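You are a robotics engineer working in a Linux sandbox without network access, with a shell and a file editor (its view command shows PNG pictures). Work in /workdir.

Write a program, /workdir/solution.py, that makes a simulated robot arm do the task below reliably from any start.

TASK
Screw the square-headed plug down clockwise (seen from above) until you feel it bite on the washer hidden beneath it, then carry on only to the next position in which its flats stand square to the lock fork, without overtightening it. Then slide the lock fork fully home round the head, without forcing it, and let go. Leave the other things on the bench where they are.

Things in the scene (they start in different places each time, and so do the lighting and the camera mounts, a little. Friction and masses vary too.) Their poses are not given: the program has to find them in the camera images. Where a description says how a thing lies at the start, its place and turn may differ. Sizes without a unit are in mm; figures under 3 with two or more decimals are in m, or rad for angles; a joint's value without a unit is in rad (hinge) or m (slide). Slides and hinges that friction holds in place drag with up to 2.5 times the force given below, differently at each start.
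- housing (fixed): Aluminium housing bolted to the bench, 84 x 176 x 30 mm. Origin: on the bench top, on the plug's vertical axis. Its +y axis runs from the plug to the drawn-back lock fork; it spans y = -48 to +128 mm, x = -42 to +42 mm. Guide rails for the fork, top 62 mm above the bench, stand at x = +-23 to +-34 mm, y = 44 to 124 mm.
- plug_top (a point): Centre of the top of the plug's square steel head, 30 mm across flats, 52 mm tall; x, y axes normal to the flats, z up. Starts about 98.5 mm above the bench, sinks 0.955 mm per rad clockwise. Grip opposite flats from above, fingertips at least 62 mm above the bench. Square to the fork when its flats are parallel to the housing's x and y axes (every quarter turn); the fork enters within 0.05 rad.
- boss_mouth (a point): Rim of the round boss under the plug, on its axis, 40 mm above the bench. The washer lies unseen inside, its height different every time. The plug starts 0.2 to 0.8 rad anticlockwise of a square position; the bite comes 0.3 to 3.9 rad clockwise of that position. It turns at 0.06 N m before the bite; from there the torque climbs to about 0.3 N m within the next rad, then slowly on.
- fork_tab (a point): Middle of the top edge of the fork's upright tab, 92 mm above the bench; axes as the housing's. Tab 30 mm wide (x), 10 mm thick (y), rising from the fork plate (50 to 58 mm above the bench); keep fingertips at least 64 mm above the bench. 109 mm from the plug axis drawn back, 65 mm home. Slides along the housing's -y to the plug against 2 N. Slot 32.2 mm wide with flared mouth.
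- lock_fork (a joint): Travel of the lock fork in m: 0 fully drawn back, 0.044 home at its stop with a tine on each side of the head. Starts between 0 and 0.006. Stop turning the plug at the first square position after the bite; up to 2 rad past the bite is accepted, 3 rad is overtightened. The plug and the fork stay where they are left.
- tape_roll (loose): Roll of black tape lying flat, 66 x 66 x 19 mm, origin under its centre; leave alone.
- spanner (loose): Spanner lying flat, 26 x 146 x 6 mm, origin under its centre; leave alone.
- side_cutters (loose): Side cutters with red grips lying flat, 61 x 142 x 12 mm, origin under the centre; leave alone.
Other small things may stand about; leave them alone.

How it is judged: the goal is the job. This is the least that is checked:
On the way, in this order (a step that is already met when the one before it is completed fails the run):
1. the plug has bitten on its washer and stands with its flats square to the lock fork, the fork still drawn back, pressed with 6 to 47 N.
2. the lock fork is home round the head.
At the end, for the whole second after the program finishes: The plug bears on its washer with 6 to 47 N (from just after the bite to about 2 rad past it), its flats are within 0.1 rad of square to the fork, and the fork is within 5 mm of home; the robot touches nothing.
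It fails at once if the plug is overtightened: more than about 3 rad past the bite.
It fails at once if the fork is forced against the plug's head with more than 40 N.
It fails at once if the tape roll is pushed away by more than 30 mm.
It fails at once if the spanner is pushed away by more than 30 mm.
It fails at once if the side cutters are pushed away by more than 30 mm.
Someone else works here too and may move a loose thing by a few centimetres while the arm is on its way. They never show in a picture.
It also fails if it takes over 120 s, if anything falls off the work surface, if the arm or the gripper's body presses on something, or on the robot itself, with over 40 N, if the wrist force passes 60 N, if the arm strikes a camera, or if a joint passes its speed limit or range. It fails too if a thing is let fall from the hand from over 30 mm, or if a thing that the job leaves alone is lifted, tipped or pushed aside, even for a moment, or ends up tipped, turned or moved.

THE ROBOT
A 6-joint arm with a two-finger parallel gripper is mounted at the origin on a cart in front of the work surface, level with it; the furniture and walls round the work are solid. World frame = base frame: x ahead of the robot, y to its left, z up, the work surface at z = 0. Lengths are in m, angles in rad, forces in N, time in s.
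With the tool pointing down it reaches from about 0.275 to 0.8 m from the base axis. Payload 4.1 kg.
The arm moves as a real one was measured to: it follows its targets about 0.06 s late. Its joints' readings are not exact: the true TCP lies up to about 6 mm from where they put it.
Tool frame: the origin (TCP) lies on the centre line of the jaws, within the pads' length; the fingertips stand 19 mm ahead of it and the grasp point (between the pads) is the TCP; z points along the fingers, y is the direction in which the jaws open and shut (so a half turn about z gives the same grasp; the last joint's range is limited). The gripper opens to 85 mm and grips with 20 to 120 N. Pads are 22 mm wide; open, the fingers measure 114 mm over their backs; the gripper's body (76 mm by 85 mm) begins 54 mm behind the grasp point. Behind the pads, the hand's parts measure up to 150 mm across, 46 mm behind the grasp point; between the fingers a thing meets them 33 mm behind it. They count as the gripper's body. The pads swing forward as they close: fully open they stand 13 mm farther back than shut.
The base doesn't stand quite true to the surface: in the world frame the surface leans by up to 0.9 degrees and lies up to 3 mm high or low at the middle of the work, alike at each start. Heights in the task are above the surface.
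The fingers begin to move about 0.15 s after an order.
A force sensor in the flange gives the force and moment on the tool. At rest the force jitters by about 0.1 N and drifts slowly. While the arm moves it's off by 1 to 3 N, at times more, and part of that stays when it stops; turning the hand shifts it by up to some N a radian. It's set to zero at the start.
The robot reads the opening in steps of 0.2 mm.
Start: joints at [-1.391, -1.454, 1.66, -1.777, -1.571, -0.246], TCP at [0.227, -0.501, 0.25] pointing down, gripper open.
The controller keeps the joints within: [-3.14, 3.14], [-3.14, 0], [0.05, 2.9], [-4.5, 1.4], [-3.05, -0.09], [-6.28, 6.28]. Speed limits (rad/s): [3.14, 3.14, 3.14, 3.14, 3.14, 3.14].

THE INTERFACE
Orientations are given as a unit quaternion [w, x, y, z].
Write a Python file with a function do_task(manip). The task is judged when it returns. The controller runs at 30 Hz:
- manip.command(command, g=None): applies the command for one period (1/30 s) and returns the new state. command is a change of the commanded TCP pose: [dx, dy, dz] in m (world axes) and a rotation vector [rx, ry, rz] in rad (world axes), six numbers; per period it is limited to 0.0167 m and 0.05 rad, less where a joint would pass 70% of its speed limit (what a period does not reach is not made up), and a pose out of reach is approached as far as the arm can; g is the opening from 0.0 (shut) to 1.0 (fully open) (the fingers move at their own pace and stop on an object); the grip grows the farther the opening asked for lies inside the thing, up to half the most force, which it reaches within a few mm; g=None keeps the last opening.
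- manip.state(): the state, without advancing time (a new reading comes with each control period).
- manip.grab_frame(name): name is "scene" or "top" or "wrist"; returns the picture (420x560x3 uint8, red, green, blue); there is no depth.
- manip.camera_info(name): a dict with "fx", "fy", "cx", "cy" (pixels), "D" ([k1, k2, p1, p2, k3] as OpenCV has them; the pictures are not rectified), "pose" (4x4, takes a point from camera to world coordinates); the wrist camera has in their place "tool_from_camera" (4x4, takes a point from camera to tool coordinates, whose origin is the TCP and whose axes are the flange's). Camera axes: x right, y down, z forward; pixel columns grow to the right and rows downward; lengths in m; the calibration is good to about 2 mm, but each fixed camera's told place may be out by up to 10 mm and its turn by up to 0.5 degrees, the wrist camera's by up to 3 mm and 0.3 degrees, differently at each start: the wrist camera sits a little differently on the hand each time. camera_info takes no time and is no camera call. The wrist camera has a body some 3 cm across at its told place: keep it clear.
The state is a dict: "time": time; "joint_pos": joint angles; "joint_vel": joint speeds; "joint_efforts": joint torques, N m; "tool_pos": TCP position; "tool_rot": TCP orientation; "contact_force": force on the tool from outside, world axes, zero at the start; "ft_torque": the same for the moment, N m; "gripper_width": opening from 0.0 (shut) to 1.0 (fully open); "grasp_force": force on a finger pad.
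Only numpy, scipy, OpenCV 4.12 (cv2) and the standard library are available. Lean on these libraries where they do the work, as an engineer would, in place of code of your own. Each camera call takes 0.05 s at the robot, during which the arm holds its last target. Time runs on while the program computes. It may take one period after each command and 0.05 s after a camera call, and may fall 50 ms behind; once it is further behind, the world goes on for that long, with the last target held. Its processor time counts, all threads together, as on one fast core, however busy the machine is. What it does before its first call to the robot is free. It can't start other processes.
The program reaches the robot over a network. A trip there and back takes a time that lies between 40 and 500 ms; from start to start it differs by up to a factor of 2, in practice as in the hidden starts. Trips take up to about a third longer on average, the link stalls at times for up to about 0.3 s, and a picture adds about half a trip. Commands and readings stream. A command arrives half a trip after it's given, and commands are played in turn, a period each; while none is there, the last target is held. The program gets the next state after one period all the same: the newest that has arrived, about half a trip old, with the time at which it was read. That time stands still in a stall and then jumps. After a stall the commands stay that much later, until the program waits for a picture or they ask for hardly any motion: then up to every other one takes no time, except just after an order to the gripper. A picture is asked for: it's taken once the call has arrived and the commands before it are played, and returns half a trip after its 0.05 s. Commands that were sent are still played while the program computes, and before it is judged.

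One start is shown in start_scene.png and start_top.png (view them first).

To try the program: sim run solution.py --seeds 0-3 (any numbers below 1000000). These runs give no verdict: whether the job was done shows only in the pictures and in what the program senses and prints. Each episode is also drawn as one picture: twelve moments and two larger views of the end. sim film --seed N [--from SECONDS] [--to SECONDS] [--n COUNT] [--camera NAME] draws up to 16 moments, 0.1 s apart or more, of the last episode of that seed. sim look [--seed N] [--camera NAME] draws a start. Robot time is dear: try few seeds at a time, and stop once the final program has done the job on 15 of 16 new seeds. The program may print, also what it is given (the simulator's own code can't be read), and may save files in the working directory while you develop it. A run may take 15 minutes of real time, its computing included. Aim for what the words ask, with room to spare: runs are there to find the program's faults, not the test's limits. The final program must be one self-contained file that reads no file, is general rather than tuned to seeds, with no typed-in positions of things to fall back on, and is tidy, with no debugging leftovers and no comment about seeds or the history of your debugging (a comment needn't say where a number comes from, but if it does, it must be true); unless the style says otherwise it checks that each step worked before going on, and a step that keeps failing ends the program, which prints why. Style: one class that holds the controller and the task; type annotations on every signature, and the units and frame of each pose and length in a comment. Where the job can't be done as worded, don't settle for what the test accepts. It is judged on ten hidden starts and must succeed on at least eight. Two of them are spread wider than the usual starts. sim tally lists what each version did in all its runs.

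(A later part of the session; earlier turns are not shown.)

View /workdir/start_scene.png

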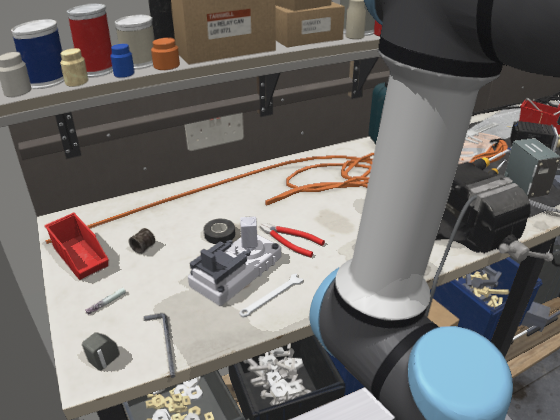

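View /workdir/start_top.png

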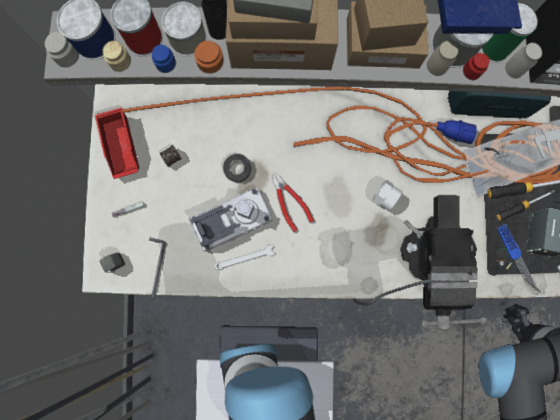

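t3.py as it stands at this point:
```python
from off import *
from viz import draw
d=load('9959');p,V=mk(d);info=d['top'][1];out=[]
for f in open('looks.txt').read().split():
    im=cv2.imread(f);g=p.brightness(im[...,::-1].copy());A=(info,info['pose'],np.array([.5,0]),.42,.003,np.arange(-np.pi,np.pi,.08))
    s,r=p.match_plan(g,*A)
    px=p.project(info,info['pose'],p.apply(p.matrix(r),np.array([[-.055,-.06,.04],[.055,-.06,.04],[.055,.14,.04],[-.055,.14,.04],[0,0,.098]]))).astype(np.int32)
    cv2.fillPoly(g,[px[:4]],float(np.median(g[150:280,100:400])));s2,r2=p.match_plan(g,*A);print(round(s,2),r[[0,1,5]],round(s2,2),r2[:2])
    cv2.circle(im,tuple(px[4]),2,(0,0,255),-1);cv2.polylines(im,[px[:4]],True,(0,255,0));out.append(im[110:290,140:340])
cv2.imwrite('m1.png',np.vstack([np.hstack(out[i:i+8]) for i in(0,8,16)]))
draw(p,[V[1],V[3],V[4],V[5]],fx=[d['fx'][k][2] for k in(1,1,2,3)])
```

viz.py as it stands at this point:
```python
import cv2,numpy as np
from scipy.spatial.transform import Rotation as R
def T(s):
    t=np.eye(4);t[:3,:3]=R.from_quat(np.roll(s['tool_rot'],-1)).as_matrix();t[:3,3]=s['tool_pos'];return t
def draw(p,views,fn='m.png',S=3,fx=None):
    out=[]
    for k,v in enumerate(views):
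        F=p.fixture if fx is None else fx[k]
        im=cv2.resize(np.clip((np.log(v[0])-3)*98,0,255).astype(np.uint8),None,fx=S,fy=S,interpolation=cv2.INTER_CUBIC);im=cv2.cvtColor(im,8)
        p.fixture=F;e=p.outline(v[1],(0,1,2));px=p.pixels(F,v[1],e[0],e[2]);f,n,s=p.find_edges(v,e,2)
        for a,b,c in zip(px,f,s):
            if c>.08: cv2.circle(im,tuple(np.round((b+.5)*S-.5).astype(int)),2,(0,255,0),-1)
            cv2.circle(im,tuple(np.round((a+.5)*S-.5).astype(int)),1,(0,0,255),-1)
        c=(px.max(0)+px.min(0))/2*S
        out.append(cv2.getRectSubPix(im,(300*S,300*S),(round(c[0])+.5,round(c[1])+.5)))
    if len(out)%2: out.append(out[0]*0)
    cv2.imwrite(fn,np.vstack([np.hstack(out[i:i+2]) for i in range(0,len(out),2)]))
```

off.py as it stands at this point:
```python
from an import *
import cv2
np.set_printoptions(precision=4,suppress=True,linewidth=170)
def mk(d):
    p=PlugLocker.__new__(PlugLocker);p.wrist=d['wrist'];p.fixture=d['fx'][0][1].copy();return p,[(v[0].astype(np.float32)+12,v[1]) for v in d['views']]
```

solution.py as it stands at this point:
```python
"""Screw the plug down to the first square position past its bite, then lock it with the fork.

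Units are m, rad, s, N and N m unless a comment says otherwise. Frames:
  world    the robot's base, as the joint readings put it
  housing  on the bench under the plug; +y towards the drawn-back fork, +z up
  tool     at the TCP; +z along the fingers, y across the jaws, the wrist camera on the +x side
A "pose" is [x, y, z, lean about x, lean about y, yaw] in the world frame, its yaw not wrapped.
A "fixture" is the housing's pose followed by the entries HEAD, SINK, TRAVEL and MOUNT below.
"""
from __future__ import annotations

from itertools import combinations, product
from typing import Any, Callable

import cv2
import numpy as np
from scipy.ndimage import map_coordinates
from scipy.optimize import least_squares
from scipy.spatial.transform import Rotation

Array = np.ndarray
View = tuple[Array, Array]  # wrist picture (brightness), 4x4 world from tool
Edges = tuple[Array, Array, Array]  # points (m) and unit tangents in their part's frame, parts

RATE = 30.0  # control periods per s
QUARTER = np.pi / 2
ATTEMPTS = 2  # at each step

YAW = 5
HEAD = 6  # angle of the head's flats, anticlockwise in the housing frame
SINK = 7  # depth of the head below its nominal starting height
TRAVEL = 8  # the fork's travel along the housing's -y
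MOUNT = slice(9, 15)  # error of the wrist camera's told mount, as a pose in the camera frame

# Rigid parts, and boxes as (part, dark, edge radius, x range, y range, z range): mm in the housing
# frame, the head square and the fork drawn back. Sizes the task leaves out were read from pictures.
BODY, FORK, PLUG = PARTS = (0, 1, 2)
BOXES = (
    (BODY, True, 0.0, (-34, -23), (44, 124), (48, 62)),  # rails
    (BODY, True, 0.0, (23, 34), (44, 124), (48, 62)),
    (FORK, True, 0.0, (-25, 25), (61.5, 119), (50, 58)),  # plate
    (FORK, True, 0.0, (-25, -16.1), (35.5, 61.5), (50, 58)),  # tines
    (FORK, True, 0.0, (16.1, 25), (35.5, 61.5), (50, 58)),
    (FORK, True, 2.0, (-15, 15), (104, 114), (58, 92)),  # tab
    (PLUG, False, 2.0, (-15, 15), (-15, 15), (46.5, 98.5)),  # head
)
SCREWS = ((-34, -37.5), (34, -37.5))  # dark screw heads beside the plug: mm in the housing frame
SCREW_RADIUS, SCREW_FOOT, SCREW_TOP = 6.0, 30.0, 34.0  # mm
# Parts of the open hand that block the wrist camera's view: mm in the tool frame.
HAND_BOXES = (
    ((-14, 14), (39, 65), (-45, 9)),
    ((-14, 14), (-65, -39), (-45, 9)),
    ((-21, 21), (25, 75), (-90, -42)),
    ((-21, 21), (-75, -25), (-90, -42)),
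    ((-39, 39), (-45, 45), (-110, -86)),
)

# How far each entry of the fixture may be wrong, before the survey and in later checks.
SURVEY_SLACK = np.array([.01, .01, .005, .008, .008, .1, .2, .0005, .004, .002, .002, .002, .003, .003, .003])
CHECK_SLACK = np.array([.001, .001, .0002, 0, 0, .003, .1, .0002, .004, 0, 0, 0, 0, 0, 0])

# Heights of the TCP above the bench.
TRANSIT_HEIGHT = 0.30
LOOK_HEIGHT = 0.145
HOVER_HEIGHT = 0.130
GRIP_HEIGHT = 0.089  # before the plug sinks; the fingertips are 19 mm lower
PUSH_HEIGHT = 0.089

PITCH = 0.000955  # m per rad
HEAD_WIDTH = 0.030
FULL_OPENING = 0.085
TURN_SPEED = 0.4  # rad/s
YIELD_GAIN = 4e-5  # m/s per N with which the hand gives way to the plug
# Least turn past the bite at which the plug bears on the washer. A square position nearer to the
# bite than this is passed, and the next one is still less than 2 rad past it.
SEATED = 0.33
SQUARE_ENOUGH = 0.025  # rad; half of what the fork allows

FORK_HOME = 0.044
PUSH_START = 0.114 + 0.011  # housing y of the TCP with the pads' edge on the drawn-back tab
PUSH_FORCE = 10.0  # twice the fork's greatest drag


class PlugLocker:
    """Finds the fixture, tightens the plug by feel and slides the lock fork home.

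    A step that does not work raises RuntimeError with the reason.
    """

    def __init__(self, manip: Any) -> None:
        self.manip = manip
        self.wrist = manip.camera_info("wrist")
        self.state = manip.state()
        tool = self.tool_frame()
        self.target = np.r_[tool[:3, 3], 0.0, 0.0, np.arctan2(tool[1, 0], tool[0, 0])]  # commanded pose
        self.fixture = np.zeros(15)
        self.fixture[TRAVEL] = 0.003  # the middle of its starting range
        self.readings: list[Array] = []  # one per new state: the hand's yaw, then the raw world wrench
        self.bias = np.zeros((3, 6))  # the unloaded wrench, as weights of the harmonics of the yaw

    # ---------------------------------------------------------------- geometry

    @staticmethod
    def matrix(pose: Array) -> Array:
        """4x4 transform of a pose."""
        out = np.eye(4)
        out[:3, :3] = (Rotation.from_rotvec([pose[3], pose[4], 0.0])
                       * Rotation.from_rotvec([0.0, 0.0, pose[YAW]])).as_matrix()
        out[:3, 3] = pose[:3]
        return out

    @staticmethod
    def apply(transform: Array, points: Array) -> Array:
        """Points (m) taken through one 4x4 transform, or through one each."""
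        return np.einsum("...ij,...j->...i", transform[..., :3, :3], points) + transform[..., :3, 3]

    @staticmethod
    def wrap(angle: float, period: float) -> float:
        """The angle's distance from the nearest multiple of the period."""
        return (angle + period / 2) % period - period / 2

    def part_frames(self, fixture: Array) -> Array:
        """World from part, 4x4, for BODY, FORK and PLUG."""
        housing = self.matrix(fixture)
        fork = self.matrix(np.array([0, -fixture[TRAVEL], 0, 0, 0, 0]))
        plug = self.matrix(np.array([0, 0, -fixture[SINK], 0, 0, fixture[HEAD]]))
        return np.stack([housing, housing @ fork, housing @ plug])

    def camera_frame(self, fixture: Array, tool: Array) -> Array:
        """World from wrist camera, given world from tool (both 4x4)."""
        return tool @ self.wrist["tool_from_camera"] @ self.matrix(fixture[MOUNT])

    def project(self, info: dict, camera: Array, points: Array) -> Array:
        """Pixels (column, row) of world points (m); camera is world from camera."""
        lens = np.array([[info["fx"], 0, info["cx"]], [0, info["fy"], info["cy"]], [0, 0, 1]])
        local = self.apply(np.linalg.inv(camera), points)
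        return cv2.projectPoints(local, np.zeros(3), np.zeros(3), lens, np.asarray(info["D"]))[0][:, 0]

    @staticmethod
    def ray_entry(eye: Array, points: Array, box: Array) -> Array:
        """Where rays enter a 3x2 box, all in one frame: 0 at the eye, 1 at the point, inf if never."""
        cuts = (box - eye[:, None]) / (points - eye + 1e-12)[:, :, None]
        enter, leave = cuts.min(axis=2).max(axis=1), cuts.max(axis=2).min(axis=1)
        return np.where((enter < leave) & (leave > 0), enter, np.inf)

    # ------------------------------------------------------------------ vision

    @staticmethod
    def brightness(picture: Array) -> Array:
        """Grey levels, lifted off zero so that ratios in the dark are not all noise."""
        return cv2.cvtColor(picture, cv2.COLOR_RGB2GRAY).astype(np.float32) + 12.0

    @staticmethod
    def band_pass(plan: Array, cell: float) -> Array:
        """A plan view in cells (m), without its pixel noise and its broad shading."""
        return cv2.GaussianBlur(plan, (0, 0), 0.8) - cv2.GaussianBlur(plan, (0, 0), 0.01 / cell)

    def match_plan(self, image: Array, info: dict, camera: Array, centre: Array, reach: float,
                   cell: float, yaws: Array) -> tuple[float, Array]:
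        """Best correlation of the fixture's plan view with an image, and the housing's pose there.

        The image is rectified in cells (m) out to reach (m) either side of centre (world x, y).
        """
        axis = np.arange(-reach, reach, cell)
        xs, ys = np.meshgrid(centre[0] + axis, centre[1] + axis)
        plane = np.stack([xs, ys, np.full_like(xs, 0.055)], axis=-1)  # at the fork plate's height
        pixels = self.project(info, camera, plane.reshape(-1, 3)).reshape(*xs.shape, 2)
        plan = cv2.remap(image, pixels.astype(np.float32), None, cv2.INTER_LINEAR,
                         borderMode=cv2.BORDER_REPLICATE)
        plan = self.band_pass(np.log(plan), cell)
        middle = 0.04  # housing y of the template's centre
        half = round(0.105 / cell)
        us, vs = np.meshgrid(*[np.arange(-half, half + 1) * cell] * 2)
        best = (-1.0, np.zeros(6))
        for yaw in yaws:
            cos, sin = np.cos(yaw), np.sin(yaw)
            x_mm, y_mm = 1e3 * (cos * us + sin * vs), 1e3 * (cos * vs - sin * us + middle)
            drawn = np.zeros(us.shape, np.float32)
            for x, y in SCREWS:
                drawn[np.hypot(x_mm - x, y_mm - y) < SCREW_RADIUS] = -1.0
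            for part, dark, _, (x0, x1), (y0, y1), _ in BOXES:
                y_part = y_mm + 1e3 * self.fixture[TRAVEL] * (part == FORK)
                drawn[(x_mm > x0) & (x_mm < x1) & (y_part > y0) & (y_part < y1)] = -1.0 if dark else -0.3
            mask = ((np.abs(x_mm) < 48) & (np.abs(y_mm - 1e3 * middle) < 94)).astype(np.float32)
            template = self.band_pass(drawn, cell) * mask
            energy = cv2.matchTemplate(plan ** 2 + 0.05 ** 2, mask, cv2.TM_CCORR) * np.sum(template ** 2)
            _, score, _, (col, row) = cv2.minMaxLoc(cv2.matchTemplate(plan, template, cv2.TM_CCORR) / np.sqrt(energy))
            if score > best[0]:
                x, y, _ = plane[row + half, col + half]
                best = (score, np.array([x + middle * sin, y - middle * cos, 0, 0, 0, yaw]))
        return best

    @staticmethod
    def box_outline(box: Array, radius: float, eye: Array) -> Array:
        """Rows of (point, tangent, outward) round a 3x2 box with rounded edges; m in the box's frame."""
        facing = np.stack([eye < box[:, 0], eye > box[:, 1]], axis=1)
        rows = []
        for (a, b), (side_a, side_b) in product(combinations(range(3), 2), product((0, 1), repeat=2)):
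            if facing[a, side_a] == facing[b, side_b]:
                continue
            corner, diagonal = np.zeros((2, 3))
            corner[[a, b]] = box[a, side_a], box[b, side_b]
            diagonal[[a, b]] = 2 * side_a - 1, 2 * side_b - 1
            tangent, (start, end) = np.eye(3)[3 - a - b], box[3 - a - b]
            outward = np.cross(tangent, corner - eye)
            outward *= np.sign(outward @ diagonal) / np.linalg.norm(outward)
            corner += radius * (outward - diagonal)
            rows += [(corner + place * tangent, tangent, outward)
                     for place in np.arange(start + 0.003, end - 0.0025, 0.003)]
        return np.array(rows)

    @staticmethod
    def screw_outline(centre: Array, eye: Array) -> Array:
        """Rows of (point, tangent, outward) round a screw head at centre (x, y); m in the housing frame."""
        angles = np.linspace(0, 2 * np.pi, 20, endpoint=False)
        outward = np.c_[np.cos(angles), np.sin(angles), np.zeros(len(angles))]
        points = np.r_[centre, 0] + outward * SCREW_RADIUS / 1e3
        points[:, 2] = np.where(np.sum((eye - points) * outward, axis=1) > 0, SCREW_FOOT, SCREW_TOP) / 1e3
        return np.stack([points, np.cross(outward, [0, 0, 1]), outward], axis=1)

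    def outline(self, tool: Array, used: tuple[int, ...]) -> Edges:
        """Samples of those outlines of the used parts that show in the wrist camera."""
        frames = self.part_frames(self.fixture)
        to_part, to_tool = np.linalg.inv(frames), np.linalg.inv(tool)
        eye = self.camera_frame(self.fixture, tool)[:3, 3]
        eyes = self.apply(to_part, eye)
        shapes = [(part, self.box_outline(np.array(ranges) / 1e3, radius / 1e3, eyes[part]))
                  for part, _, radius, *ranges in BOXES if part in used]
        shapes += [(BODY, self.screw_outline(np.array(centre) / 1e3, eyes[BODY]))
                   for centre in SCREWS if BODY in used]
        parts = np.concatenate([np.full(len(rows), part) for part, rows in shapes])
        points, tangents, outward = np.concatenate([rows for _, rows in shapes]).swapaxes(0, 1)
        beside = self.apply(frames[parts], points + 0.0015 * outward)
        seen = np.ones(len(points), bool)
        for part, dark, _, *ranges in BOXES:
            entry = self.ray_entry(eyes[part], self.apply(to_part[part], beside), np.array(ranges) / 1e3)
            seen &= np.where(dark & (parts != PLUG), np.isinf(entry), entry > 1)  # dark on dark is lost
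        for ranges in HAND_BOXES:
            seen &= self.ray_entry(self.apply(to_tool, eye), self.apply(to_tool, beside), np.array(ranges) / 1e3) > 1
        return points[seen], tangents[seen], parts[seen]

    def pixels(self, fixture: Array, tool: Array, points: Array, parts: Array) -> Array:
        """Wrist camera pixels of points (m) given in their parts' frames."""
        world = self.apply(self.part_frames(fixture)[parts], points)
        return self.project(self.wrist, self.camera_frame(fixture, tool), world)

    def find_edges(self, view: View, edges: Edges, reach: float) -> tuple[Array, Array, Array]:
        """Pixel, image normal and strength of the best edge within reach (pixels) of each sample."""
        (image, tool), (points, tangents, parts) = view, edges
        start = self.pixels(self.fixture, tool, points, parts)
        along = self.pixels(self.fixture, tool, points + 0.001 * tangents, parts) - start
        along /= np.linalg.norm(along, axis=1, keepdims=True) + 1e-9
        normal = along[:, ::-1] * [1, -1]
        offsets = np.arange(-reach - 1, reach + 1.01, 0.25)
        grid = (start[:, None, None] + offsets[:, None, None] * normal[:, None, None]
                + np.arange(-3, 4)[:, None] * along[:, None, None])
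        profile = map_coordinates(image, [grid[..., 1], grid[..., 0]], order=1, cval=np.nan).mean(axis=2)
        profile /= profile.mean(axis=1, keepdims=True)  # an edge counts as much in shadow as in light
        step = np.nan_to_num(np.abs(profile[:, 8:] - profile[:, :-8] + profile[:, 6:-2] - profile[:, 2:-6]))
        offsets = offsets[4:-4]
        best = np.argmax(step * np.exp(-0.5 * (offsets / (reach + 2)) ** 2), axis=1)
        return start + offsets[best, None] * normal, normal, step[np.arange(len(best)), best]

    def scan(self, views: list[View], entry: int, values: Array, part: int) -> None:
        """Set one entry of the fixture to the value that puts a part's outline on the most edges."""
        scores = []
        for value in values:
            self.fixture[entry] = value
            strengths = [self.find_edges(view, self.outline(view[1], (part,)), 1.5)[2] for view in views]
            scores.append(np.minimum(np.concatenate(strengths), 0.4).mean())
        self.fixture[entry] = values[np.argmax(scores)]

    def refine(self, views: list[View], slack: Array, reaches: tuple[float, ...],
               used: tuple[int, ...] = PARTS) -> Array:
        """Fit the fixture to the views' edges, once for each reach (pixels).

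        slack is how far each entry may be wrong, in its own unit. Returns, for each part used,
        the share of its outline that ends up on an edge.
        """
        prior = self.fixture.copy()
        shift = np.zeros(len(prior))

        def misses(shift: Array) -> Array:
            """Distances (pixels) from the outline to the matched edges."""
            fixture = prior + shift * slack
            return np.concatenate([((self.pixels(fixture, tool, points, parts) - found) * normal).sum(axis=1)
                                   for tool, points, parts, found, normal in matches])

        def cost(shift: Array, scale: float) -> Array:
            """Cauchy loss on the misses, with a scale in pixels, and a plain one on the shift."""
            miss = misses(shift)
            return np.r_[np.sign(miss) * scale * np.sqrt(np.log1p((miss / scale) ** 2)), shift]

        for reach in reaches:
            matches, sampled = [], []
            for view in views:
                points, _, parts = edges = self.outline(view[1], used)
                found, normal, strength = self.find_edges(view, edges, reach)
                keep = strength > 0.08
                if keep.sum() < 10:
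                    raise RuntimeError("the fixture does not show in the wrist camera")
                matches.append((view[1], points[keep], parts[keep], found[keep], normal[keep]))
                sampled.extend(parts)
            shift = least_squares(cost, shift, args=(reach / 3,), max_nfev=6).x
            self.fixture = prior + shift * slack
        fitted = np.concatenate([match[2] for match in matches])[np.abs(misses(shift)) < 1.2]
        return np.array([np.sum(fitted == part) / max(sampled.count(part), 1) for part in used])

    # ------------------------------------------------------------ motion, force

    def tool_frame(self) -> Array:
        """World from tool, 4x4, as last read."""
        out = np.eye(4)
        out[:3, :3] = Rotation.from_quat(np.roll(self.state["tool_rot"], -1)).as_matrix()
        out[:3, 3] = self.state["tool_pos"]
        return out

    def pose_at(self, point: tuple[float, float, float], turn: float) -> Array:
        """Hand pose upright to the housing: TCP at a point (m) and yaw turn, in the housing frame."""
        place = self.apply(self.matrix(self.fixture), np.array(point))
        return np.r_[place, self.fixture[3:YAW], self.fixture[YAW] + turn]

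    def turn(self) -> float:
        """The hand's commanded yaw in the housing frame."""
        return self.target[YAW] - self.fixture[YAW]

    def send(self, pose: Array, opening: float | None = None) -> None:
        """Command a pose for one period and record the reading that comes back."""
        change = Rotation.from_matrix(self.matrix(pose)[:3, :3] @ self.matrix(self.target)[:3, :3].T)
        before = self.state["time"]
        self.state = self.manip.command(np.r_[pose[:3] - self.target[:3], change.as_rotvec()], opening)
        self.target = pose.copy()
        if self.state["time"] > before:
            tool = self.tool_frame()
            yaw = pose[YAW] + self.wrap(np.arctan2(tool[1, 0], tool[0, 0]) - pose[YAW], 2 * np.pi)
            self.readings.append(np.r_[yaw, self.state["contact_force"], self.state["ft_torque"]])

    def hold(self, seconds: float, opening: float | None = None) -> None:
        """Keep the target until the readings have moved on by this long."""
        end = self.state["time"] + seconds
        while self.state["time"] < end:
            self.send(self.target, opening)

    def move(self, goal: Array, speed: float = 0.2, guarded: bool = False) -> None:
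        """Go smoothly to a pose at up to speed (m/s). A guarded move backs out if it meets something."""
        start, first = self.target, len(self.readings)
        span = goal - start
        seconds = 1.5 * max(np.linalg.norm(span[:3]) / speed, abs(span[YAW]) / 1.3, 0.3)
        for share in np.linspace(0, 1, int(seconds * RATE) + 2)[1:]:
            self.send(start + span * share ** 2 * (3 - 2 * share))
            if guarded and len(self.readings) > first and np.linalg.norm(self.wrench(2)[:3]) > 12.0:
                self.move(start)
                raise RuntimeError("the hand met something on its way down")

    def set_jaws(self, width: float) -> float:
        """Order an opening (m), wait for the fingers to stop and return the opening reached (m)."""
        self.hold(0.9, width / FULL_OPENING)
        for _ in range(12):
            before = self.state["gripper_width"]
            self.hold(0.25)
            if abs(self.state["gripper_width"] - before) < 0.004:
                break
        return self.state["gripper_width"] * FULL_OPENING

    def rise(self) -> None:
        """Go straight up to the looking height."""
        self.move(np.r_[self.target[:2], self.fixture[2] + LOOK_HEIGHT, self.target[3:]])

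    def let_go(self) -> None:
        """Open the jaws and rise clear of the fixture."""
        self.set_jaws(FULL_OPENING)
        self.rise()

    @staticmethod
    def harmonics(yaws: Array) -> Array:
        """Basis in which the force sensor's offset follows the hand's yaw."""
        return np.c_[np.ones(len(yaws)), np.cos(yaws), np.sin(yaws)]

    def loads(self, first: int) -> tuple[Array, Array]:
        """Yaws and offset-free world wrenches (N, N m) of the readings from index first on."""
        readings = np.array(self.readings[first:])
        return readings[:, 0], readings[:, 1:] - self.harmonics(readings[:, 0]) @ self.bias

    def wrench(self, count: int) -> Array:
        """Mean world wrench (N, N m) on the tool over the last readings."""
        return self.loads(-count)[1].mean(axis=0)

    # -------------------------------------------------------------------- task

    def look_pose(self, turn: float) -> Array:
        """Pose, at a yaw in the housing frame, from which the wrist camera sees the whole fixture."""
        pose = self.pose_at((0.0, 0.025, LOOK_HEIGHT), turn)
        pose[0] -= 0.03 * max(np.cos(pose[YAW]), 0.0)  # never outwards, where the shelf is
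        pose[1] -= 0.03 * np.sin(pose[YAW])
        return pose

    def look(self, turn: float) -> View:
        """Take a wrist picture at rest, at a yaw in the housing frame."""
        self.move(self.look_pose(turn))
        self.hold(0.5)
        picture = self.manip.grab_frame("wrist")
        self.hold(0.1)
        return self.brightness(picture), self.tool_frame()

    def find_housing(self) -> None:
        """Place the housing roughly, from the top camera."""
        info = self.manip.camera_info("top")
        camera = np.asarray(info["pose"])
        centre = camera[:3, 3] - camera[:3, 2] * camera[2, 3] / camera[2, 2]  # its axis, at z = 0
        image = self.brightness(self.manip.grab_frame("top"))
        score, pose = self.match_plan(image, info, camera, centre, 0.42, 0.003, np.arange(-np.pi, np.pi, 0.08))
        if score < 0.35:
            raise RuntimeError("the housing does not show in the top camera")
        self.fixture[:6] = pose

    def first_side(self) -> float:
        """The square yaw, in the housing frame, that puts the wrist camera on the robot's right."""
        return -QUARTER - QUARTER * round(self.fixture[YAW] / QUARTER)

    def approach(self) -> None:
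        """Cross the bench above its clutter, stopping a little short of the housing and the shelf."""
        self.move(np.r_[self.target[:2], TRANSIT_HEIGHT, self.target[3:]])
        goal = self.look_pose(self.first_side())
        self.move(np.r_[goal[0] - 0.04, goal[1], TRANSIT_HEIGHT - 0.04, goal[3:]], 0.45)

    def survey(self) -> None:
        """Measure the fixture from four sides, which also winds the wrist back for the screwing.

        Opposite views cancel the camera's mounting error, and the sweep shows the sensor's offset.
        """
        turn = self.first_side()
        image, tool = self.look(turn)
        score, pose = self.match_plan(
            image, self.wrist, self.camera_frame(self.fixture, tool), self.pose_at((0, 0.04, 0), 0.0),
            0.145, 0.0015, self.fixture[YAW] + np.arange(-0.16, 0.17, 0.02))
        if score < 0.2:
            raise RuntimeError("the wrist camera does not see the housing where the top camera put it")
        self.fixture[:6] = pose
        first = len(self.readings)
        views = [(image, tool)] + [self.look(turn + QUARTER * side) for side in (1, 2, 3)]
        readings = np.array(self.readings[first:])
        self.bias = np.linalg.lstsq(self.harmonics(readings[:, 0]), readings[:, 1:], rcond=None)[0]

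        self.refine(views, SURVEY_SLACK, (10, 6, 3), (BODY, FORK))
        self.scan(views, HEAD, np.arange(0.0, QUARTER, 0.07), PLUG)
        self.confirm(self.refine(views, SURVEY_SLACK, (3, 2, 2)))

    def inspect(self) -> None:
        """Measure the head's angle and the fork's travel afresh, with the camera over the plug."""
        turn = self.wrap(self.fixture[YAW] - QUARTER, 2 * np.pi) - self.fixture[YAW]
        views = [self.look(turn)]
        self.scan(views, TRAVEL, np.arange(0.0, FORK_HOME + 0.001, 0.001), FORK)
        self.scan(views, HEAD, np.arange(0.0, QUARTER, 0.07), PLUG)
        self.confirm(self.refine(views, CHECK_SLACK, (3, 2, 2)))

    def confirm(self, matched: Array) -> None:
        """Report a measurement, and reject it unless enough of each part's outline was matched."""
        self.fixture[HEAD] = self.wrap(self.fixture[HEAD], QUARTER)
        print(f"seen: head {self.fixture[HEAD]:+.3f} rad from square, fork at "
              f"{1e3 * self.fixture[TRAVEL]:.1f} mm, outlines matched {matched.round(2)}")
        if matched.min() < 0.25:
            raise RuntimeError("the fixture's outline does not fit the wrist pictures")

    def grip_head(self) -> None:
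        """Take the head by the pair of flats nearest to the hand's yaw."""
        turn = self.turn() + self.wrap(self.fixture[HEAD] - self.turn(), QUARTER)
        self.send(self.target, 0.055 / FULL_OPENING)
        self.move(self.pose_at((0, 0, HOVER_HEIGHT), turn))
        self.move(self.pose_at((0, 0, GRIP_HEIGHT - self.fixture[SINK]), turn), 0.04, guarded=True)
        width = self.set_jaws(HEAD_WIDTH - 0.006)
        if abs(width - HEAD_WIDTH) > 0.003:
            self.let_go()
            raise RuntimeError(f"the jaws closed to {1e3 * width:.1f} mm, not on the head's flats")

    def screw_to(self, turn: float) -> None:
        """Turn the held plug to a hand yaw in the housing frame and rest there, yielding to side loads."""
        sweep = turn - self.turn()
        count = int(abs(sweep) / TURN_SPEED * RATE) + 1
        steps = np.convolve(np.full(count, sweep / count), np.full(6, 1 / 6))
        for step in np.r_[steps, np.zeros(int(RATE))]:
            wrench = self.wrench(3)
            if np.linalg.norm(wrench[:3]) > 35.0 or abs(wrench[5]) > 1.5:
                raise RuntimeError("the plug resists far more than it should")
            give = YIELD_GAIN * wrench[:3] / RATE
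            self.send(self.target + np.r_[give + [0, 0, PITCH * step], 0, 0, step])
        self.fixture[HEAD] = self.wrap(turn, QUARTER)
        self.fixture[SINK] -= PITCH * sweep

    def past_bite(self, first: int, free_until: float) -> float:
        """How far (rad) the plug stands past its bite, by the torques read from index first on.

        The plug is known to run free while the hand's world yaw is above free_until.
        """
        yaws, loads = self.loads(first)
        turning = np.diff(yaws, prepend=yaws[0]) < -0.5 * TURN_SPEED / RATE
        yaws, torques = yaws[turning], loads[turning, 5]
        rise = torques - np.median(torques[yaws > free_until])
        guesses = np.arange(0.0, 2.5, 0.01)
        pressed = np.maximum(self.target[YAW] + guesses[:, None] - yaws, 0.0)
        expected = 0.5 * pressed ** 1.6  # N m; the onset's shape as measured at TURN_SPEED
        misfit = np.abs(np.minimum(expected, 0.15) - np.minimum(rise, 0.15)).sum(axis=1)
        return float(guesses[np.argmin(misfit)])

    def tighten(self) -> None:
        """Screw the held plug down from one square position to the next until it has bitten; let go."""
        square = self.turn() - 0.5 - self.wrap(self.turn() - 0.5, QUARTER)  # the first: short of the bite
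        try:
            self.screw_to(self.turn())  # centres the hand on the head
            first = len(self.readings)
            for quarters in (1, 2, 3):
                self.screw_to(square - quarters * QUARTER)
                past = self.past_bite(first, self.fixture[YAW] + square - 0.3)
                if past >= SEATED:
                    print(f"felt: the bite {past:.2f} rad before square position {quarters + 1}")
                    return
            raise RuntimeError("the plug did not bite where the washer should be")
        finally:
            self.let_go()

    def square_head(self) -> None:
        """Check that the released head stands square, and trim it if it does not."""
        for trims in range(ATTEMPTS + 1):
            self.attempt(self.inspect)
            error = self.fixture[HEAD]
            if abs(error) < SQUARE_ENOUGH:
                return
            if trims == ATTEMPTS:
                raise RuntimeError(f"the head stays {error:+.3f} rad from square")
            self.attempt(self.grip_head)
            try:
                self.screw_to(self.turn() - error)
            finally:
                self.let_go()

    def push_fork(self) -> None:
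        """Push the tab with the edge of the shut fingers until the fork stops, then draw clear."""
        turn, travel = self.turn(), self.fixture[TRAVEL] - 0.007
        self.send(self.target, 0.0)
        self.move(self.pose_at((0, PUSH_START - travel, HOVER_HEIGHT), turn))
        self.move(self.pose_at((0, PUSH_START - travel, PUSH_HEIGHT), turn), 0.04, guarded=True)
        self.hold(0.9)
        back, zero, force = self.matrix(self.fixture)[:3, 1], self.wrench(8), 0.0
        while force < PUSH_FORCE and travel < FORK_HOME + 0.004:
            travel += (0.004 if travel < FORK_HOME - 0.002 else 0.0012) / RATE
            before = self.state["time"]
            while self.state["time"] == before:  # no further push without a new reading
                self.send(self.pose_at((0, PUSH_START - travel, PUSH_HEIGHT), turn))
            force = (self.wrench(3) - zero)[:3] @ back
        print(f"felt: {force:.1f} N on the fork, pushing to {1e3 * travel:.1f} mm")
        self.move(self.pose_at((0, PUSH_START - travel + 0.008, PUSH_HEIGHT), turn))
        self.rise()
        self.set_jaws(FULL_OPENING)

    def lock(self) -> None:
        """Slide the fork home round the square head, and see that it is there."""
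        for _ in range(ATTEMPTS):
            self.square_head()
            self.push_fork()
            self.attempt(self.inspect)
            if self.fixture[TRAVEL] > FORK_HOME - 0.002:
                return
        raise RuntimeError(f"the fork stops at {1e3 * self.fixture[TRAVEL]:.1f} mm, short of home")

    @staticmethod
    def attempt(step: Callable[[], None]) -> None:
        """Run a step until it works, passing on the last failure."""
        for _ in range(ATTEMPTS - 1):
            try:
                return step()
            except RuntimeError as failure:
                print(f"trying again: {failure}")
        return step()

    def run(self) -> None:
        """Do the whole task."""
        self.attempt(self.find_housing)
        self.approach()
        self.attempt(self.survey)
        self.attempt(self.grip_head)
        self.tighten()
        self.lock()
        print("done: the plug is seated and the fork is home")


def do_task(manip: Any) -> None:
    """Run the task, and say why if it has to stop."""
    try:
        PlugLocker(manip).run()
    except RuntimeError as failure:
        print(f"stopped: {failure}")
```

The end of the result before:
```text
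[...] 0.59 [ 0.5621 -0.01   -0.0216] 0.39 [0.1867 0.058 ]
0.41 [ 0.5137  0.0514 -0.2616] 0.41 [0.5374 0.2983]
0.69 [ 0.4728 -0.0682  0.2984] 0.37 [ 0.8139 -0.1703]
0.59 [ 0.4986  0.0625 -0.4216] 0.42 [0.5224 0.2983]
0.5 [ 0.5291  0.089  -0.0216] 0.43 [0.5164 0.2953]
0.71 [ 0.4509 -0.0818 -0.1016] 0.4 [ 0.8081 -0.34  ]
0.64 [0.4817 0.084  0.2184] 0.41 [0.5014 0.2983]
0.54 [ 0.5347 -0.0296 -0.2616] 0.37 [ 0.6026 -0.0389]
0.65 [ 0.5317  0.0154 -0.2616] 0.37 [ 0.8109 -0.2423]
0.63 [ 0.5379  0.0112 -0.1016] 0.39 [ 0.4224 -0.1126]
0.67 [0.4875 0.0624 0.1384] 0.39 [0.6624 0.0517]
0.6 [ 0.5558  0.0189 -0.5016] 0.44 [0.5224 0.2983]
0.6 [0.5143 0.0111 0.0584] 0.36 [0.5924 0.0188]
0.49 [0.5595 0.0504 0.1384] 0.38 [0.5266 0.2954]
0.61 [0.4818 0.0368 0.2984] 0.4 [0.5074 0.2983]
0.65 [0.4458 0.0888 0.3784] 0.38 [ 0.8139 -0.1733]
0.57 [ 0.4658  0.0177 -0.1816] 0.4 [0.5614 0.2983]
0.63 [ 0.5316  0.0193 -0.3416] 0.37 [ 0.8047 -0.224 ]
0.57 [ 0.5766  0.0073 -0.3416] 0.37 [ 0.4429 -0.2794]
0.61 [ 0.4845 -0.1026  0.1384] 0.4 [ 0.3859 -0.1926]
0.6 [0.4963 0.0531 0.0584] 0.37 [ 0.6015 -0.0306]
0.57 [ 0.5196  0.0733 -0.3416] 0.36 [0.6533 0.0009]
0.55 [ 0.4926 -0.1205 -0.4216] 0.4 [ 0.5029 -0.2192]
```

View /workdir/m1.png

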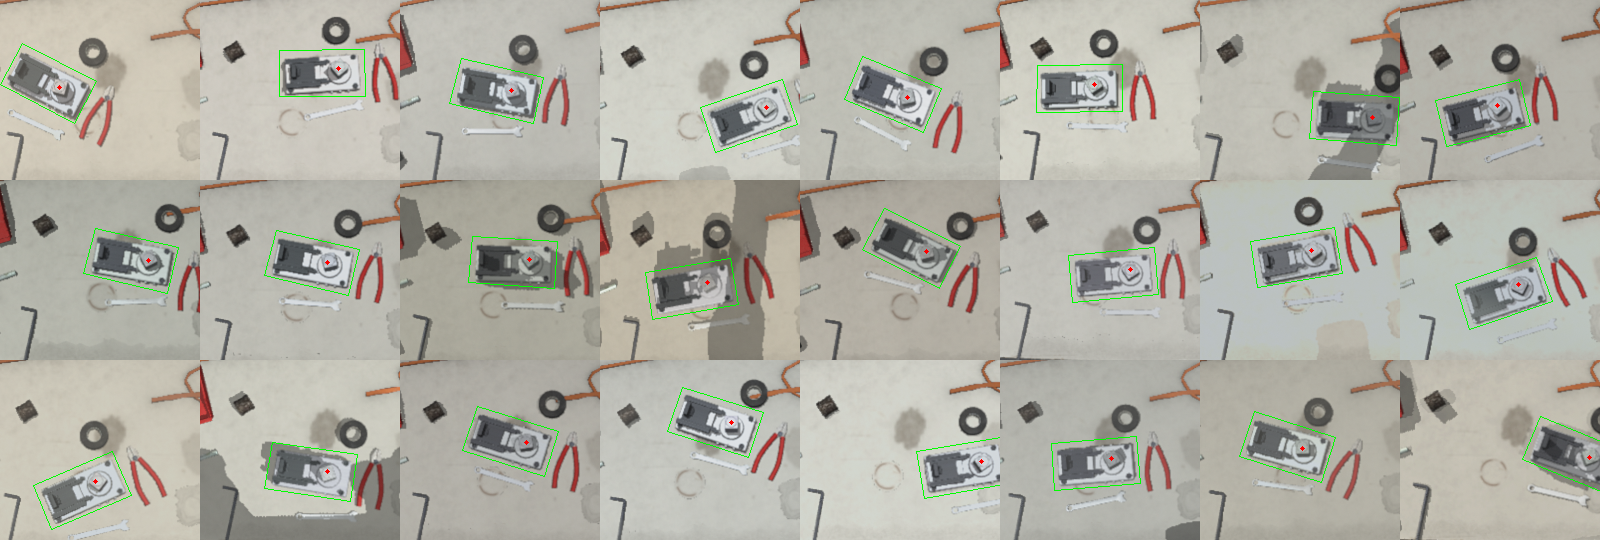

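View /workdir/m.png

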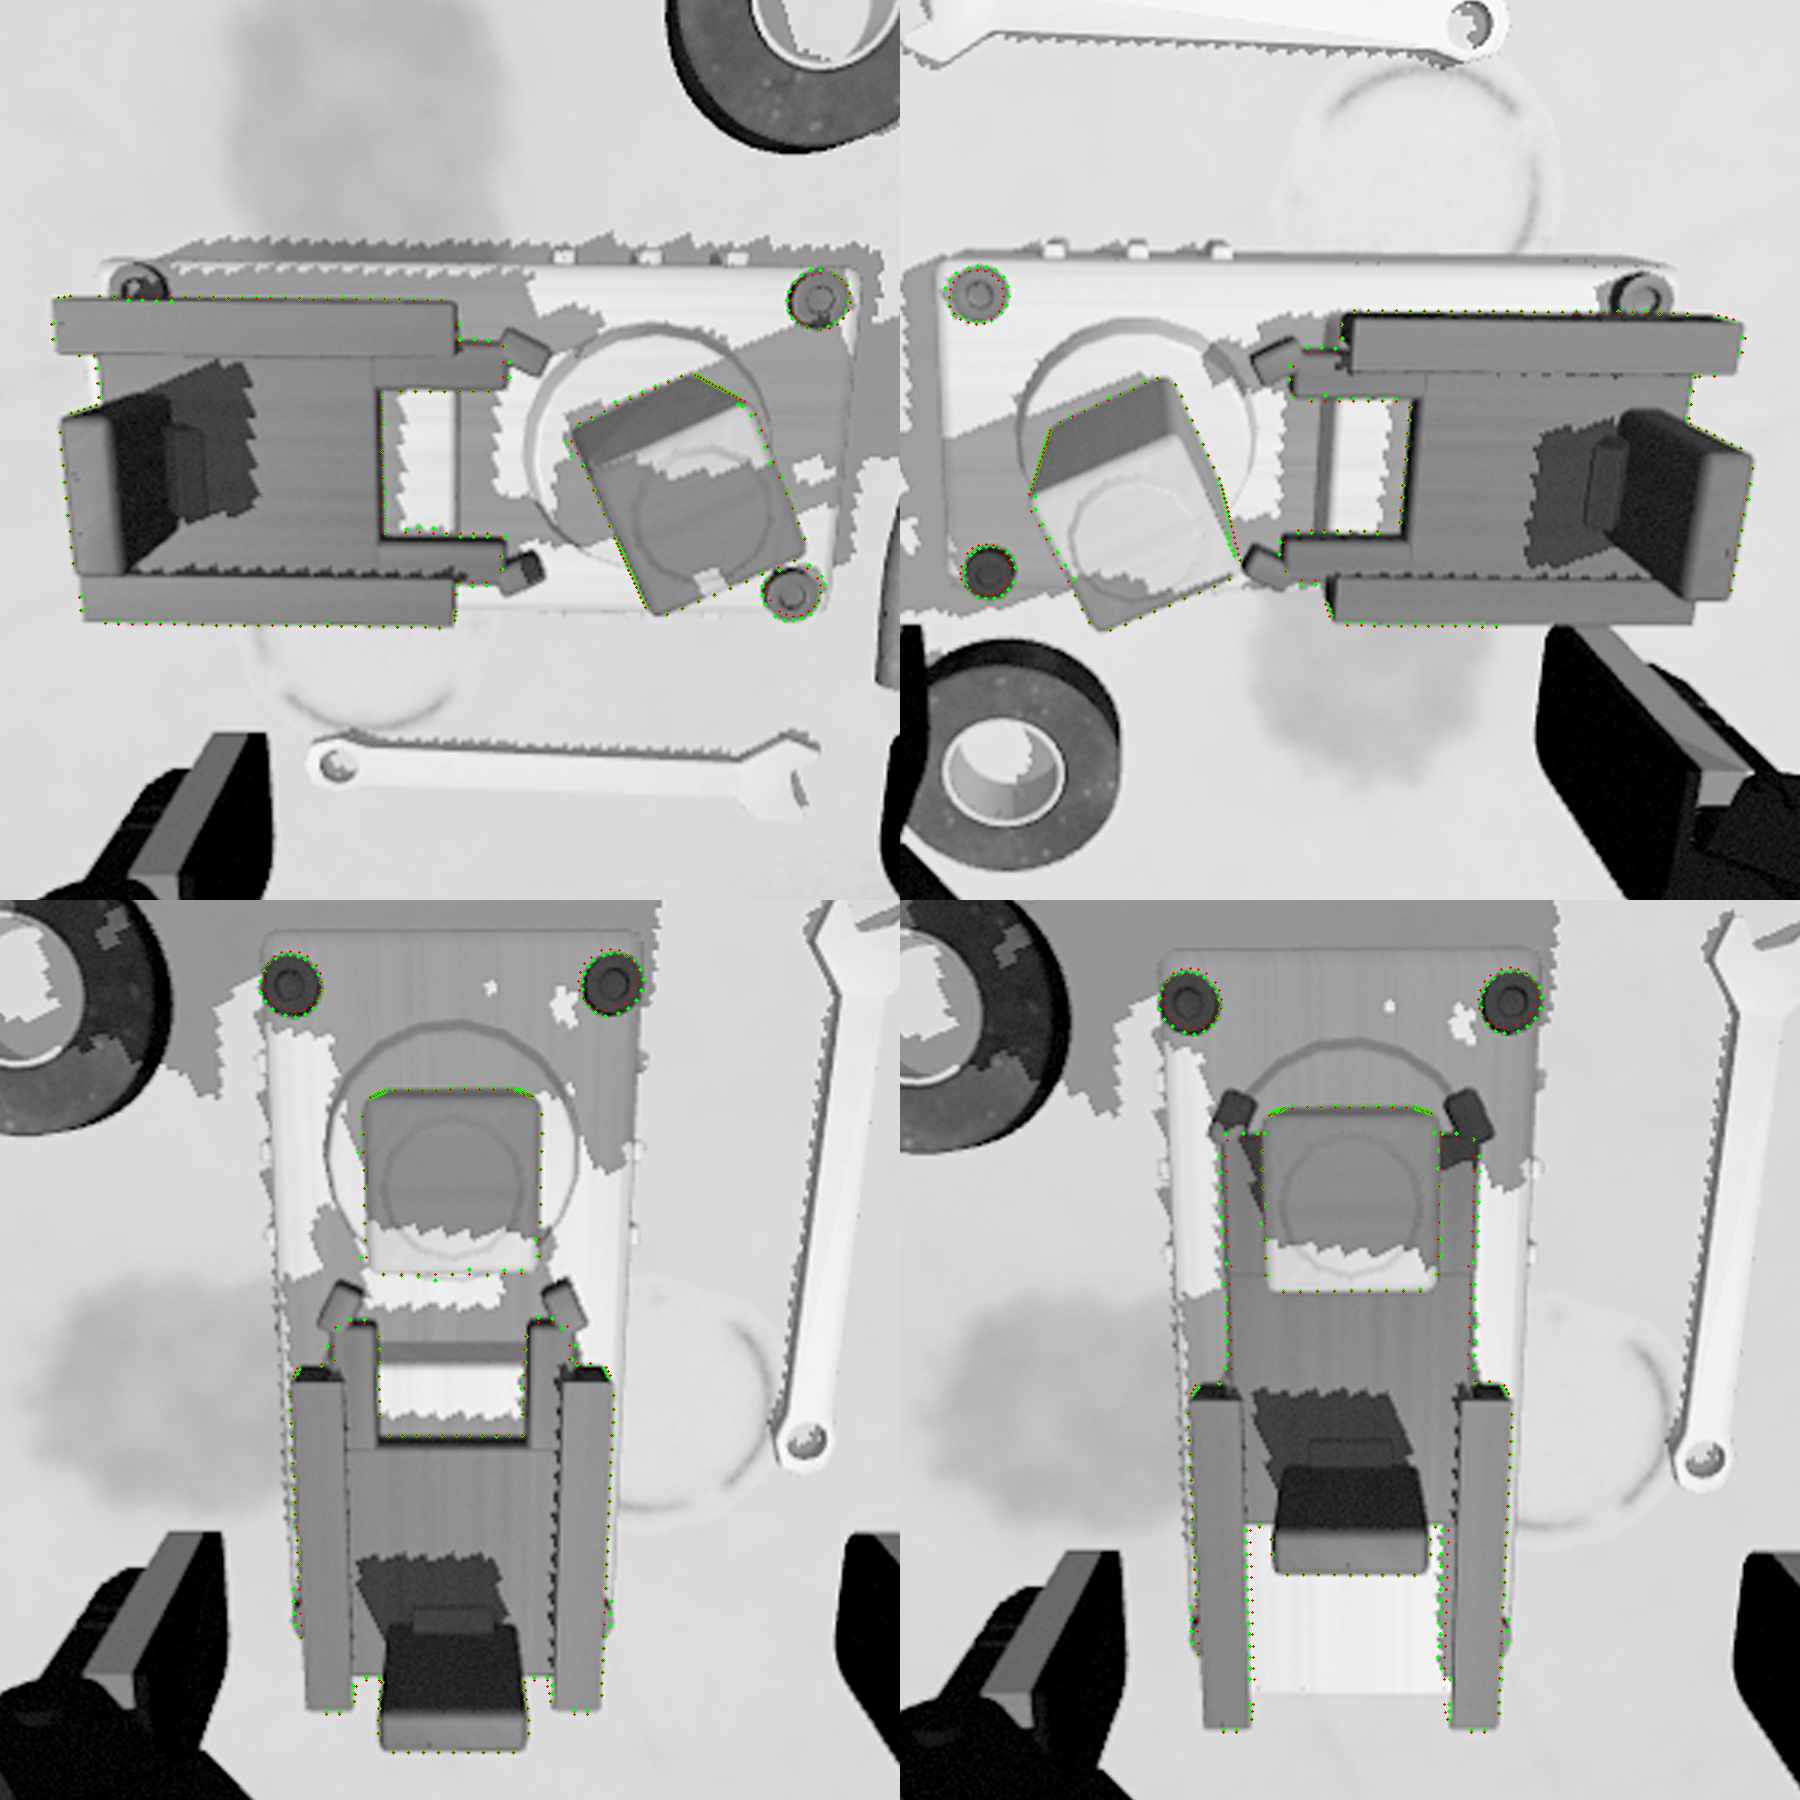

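```bash
cd /workdir; python3 - <<'E'
s=open('solution.py').read()
def rep(a,b):
    global s
    assert a in s,a
    s=s.replace(a,b)
rep("(-25, 25), (61.5","(-26, 26), (61.5");rep("(-25, -16.1)","(-26, -16.1)");rep("(16.1, 25)","(16.1, 26)")
rep("((-34, -37.5), (34, -37.5))","((-34, -37), (34, -37))");rep("6.0, 30.0, 34.0","6.0, 30.0, 33.0")
rep("0.04, guarded=True","0.02, guarded=True")
rep('''        views = [self.look(turn)]
        self.scan(views, TRAVEL, np.arange(0.0, FORK_HOME + 0.001, 0.001), FORK)
        self.scan(views, HEAD, np.arange(0.0, QUARTER, 0.07), PLUG)
        self.confirm(self.refine(views, CHECK_SLACK, (3, 2, 2)))''','''        views = [self.look(turn + QUARTER), self.look(turn)]
        self.confirm(self.refine(views, CHECK_SLACK, (5, 3, 2)))''')
rep("afresh, with the camera over the plug.","afresh, ending with the camera over the plug.")
rep("self.scan(views, HEAD, np.arange(0.0, QUARTER, 0.07), PLUG)","self.scan_head(views)")
a=s.index("    def scan(");b=s.index("    def refine(")
s=s[:a]+'''    def scan_head(self, views: list[View]) -> None:
        """Set the head's angle to the one that puts its outline on the most edges."""
        angles, scores = np.arange(0.0, QUARTER, 0.07), []
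        for angle in angles:
            self.fixture[HEAD] = angle
            strengths = [self.find_edges(view, self.outline(view[1], (PLUG,)), 1.5)[2] for view in views]
            scores.append(np.minimum(np.concatenate(strengths), 0.4).mean())
        self.fixture[HEAD] = angles[np.argmax(scores)]

'''+s[b:]
rep('''        print(f"felt: {force:.1f} N on the fork, pushing to {1e3 * travel:.1f} mm")
''','''        self.fixture[TRAVEL] = PUSH_START - (self.state["tool_pos"] - self.fixture[:3]) @ back
        print(f"felt: {force:.1f} N on the fork at {1e3 * self.fixture[TRAVEL]:.1f} mm")
''')
# colour pictures in views
rep("# wrist picture (brightness)","# wrist picture (RGB)")
rep("return self.brightness(picture), self.tool_frame()","return picture, self.tool_frame()")
rep("(image, tool), (points","(picture, tool), (points");rep("        profile = map_coordinates(image, [grid[..., 1], grid[..., 0]], order=1, cval=np.nan).mean(axis=2)","        profile = map_coordinates(self.brightness(picture), [grid[..., 1], grid[..., 0]],\n                                  order=1, cval=np.nan).mean(axis=2)")
rep('''        image = self.brightness(self.manip.grab_frame("top"))
        score, pose = self.match_plan(image, info, camera, centre, 0.42, 0.003, np.arange(-np.pi, np.pi, 0.08))''','''        score, pose = self.match_plan(self.manip.grab_frame("top"), info, camera, centre, 0.42, 0.003,
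                                      np.arange(-np.pi, np.pi, 0.08))''')
rep("image, tool = self.look","picture, tool = self.look");rep("            image, self.wrist","            picture, self.wrist");rep("[(image, tool)]","[(picture, tool)]")
rep("def match_plan(self, image","def match_plan(self, picture");rep("with an image, and","with a picture, and");rep("The image is rect","The picture is rect");rep("cv2.remap(image,","cv2.remap(picture,")
rep('''        plan = self.band_pass(np.log(plan), cell)
''','''        tint = self.band_pass(np.log(plan.astype(np.float32) + 12.0), cell).var(axis=2)
        plan = self.band_pass(np.log(self.brightness(plan)), cell)
        power = plan ** 2 + TW * tint + 0.05 ** 2  # the fixture is grey, so colour counts against a match
''')
rep("cv2.matchTemplate(plan ** 2 + 0.05 ** 2, mask","cv2.matchTemplate(power, mask")
rep("(0, 0), 0.8) - cv2.GaussianBlur(plan, (0, 0), 0.01 / cell)","(0, 0), S1) - cv2.GaussianBlur(plan, (0, 0), S2 / cell)")
open('solution.py','w').write(s)
E
sed -i 's/((v\[0\]-12).astype(np.uint8),v\[1\])/v/' tail.txt; sed -i 's/np.log(v\[0\])/np.log(p.brightness(v[0]))/' viz.py; sed -i 's/v\[0\].astype(np.float32)+12/v[0] if v[0].ndim==3 else cv2.cvtColor(v[0],8)/' off.py
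cat > t3.py <<'E'
from off import *
import solution as S
from multiprocessing import Pool
cv2.setNumThreads(1)
d=load('9959');p,V=mk(d);info=d['top'][1]
def f(a):
    f,S.TW,S.S1,S.S2=a
    g=cv2.imread(f)[...,::-1].copy();A=(info,info['pose'],np.array([.5,0]),.42,.003,np.arange(-np.pi,np.pi,.08))
    s,r=p.match_plan(g,*A)
    s3,_=p.match_plan(g,info,info['pose'],r,.25,.003,r[5]+np.arange(.5,5.8,.08))
    px=p.project(info,info['pose'],p.apply(p.matrix(r),np.array([[-.055,-.06,.04],[.055,-.06,.04],[.055,.14,.04],[-.055,.14,.04]]))).astype(np.int32)
    cv2.fillPoly(g,[px],np.median(g[150:280,100:400],axis=(0,1)).tolist());s2,r2=p.match_plan(g,*A);return s,s2,s3,abs(r[5])
for c in[(10,.8,.01),(10,1.2,.01),(10,1.2,.02),(10,.8,.02),(10,1.2,.035)]:
    r=np.array(Pool(4).map(f,[(n,*c) for n in open('looks.txt').read().split()]));print(c,r.min(0),r.max(0),np.sort(r[:,0]-r[:,1])[:3],np.sort(r[:,0]-r[:,2])[:3])
E
OMP_NUM_THREADS=1 python3 t3.py
```

```text
(10, 0.8, 0.01) [0.4091 0.3376 0.3415 0.0216] [0.7063 0.3872 0.4786 0.5016] [0.0674 0.1106 0.1387] [0.0423 0.1066 0.1093]
(10, 1.2, 0.01) [0.4335 0.3633 0.3633 0.0216] [0.7178 0.4232 0.5113 0.5016] [0.0635 0.1    0.1441] [0.0625 0.1006 0.1036]
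(10, 1.2, 0.02) [0.5871 0.4495 0.5091 0.0216] [0.8279 0.54   0.6607 0.5016] [0.0835 0.1184 0.1704] [0.0603 0.0664 0.078 ]
(10, 0.8, 0.02) [0.5432 0.4258 0.4821 0.0216] [0.8019 0.5024 0.6269 0.5016] [0.0659 0.1175 0.163 ] [0.0612 0.0665 0.0692]
(10, 1.2, 0.035) [0.682  0.58   0.657  0.0216] [0.8719 0.6972 0.7993 2.9816] [0.0036 0.0635 0.0659] [-0.0135  0.0088  0.0135]
```

```bash
cd /workdir; sed -i 's/np.abs(x_mm) < 48/np.abs(x_mm) < MX/; s/middle) < 94/middle) < MY/; s/if dark else -0.3/if dark else HV/' solution.py
sed -i 's/f,S.TW,S.S1,S.S2=a/f,S.TW,S.S1,S.S2,S.MX,S.MY,S.HV=a/; s/^for c in.*/for c in[(10,1,.015,48,94,-.3),(10,1,.015,42,88,-.3),(10,1,.015,38,88,-.3),(10,1,.015,42,88,-.5),(10,1,.015,56,94,-.5)]:/' t3.py; OMP_NUM_THREADS=1 python3 t3.py
```

```text
(10, 1, 0.015, 48, 94, -0.3) [0.5103 0.3895 0.4269 0.0216] [0.7826 0.4707 0.5815 0.5016] [0.0903 0.1099 0.1792] [0.0834 0.0909 0.0913]
(10, 1, 0.015, 42, 88, -0.3) [0.5625 0.3758 0.4635 0.0216] [0.7979 0.4969 0.6049 0.5016] [0.1354 0.1601 0.1924] [0.0685 0.0957 0.1102]
(10, 1, 0.015, 38, 88, -0.3) [0.6008 0.376  0.4721 0.0216] [0.8116 0.5192 0.6095 0.5016] [0.1381 0.1766 0.1775] [0.0682 0.0998 0.1195]
(10, 1, 0.015, 42, 88, -0.5) [0.5658 0.3531 0.4507 0.0216] [0.7858 0.4685 0.5903 0.5016] [0.1622 0.1738 0.2048] [0.0843 0.1026 0.1029]
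(10, 1, 0.015, 56, 94, -0.5) [0.5104 0.3761 0.4081 0.0216] [0.7664 0.4321 0.5615 0.5016] [0.1005 0.1444 0.1712] [0.0887 0.0941 0.106 ]
```

```bash
cd /workdir; sed -i 's/< MX/< 42/; s/< MY/< 88/; s/else HV/else -0.5/; s/TW \*/10.0 */; s/, S1)/, 1.0)/; s/S2 \/ cell/0.015 \/ cell/; s/score < 0.35/score < 0.45/; s/score < 0.2:/score < 0.25:/' solution.py; cat solution.py tail.txt > dev.py; sim run dev.py --seeds 100,102,111,119,123
```

```text
seed 100: ran (66.47 s, 1.29 s of it while the program computed)
  peaks (forces smoothed over 0.04 s; joint_speed as a share of its limit): {'wrist_N': 14.57, 'joint_speed': 0.54}
  printed:
    match 0.59 [ 0.516  0.13  -0.502]
    match 0.5 [ 0.522  0.147 -0.442]
    seen: head +0.219 rad from square, fork at 5.0 mm, outlines matched [0.79 0.91 0.93]
    felt: the bite 0.66 rad before square position 3
    seen: head -0.017 rad from square, fork at 5.0 mm, outlines matched [0.79 0.89 0.88]
    felt: 10.0 N on the fork at 44.3 mm
    seen: head -0.018 rad from square, fork at 44.1 mm, outlines matched [0.69 0.83 0.81]
    done: the plug is seated and the fork is home
    d/r9955.pkl
seed 102: ran (65.5 s, 0.97 s of it while the program computed)
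  peaks (forces smoothed over 0.04 s; joint_speed as a share of its limit): {'wrist_N': 12.51, 'joint_speed': 0.49}
  printed:
    match 0.58 [ 0.515  0.07  -0.262]
    match 0.46 [ 0.511  0.07  -0.182]
    seen: head +0.394 rad from square, fork at 5.7 mm, outlines matched [0.79 0.88 0.96]
    felt: the bite 1.14 rad before square position 3
    seen: head +0.008 rad from square, fork at 5.6 mm, outlines matched [0.77 0.91 0.97]
    felt: 10.2 N on the fork at 44.5 mm
    seen: head +0.005 rad from square, fork at 44.3 mm, outlines matched [0.65 0.83 0.88]
    done: the plug is seated and the fork is home
    d/r9969.pkl
seed 111: ran (63.34 s, 1.44 s of it while the program computed)
  peaks (forces smoothed over 0.04 s; joint_speed as a share of its limit): {'wrist_N': 13.07, 'joint_speed': 0.44}
  printed:
    match 0.74 [0.504 0.062 0.138]
    match 0.62 [0.504 0.075 0.198]
    seen: head +0.341 rad from square, fork at 5.0 mm, outlines matched [0.85 0.92 0.96]
    felt: the bite 0.79 rad before square position 2
    seen: head +0.003 rad from square, fork at 5.0 mm, outlines matched [0.83 0.91 0.98]
    felt: 10.2 N on the fork at 44.6 mm
    seen: head -0.004 rad from square, fork at 44.2 mm, outlines matched [0.78 0.85 0.85]
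    done: the plug is seated and the fork is home
    d/r9961.pkl
seed 119: ran (63.98 s, 0.94 s of it while the program computed)
  peaks (forces smoothed over 0.04 s; joint_speed as a share of its limit): {'wrist_N': 13.8, 'joint_speed': 0.5}
  printed:
    match 0.7 [ 0.579 -0.004 -0.422]
    match 0.52 [ 0.583 -0.006 -0.362]
    seen: head +0.343 rad from square, fork at 3.6 mm, outlines matched [0.84 0.95 0.94]
    felt: the bite 1.15 rad before square position 2
    seen: head +0.020 rad from square, fork at 3.7 mm, outlines matched [0.81 0.95 0.98]
    felt: 10.0 N on the fork at 44.5 mm
    seen: head +0.018 rad from square, fork at 44.2 mm, outlines matched [0.76 0.84 0.93]
    done: the plug is seated and the fork is home
    d/r9974.pkl
seed 123: ran (73.29 s, 0.96 s of it while the program computed)
  peaks (forces smoothed over 0.04 s; joint_speed as a share of its limit): {'wrist_N': 12.39, 'joint_speed': 0.51}
  printed:
    match 0.65 [ 0.493 -0.121 -0.342]
    match 0.49 [ 0.492 -0.126 -0.302]
    seen: head +0.681 rad from square, fork at 5.9 mm, outlines matched [0.8  0.93 0.86]
    felt: the bite 1.41 rad before square position 4
    seen: head +0.014 rad from square, fork at 5.8 mm, outlines matched [0.8  0.93 0.85]
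    felt: 10.2 N on the fork at 44.6 mm
    seen: head -0.012 rad from square, fork at 44.5 mm, outlines matched [0.72 0.87 0.76]
    done: the plug is seated and the fork is home
    d/r9961.pkl
seed 100 drawn, picture: /workdir/pics/film_11_100.png
seed 102 drawn, picture: /workdir/pics/film_11_102.png
seed 111 drawn, picture: /workdir/pics/film_11_111.png
seed 119 drawn, picture: /workdir/pics/film_11_119.png
seed 123 drawn, picture: /workdir/pics/film_11_123.png
5 run
```

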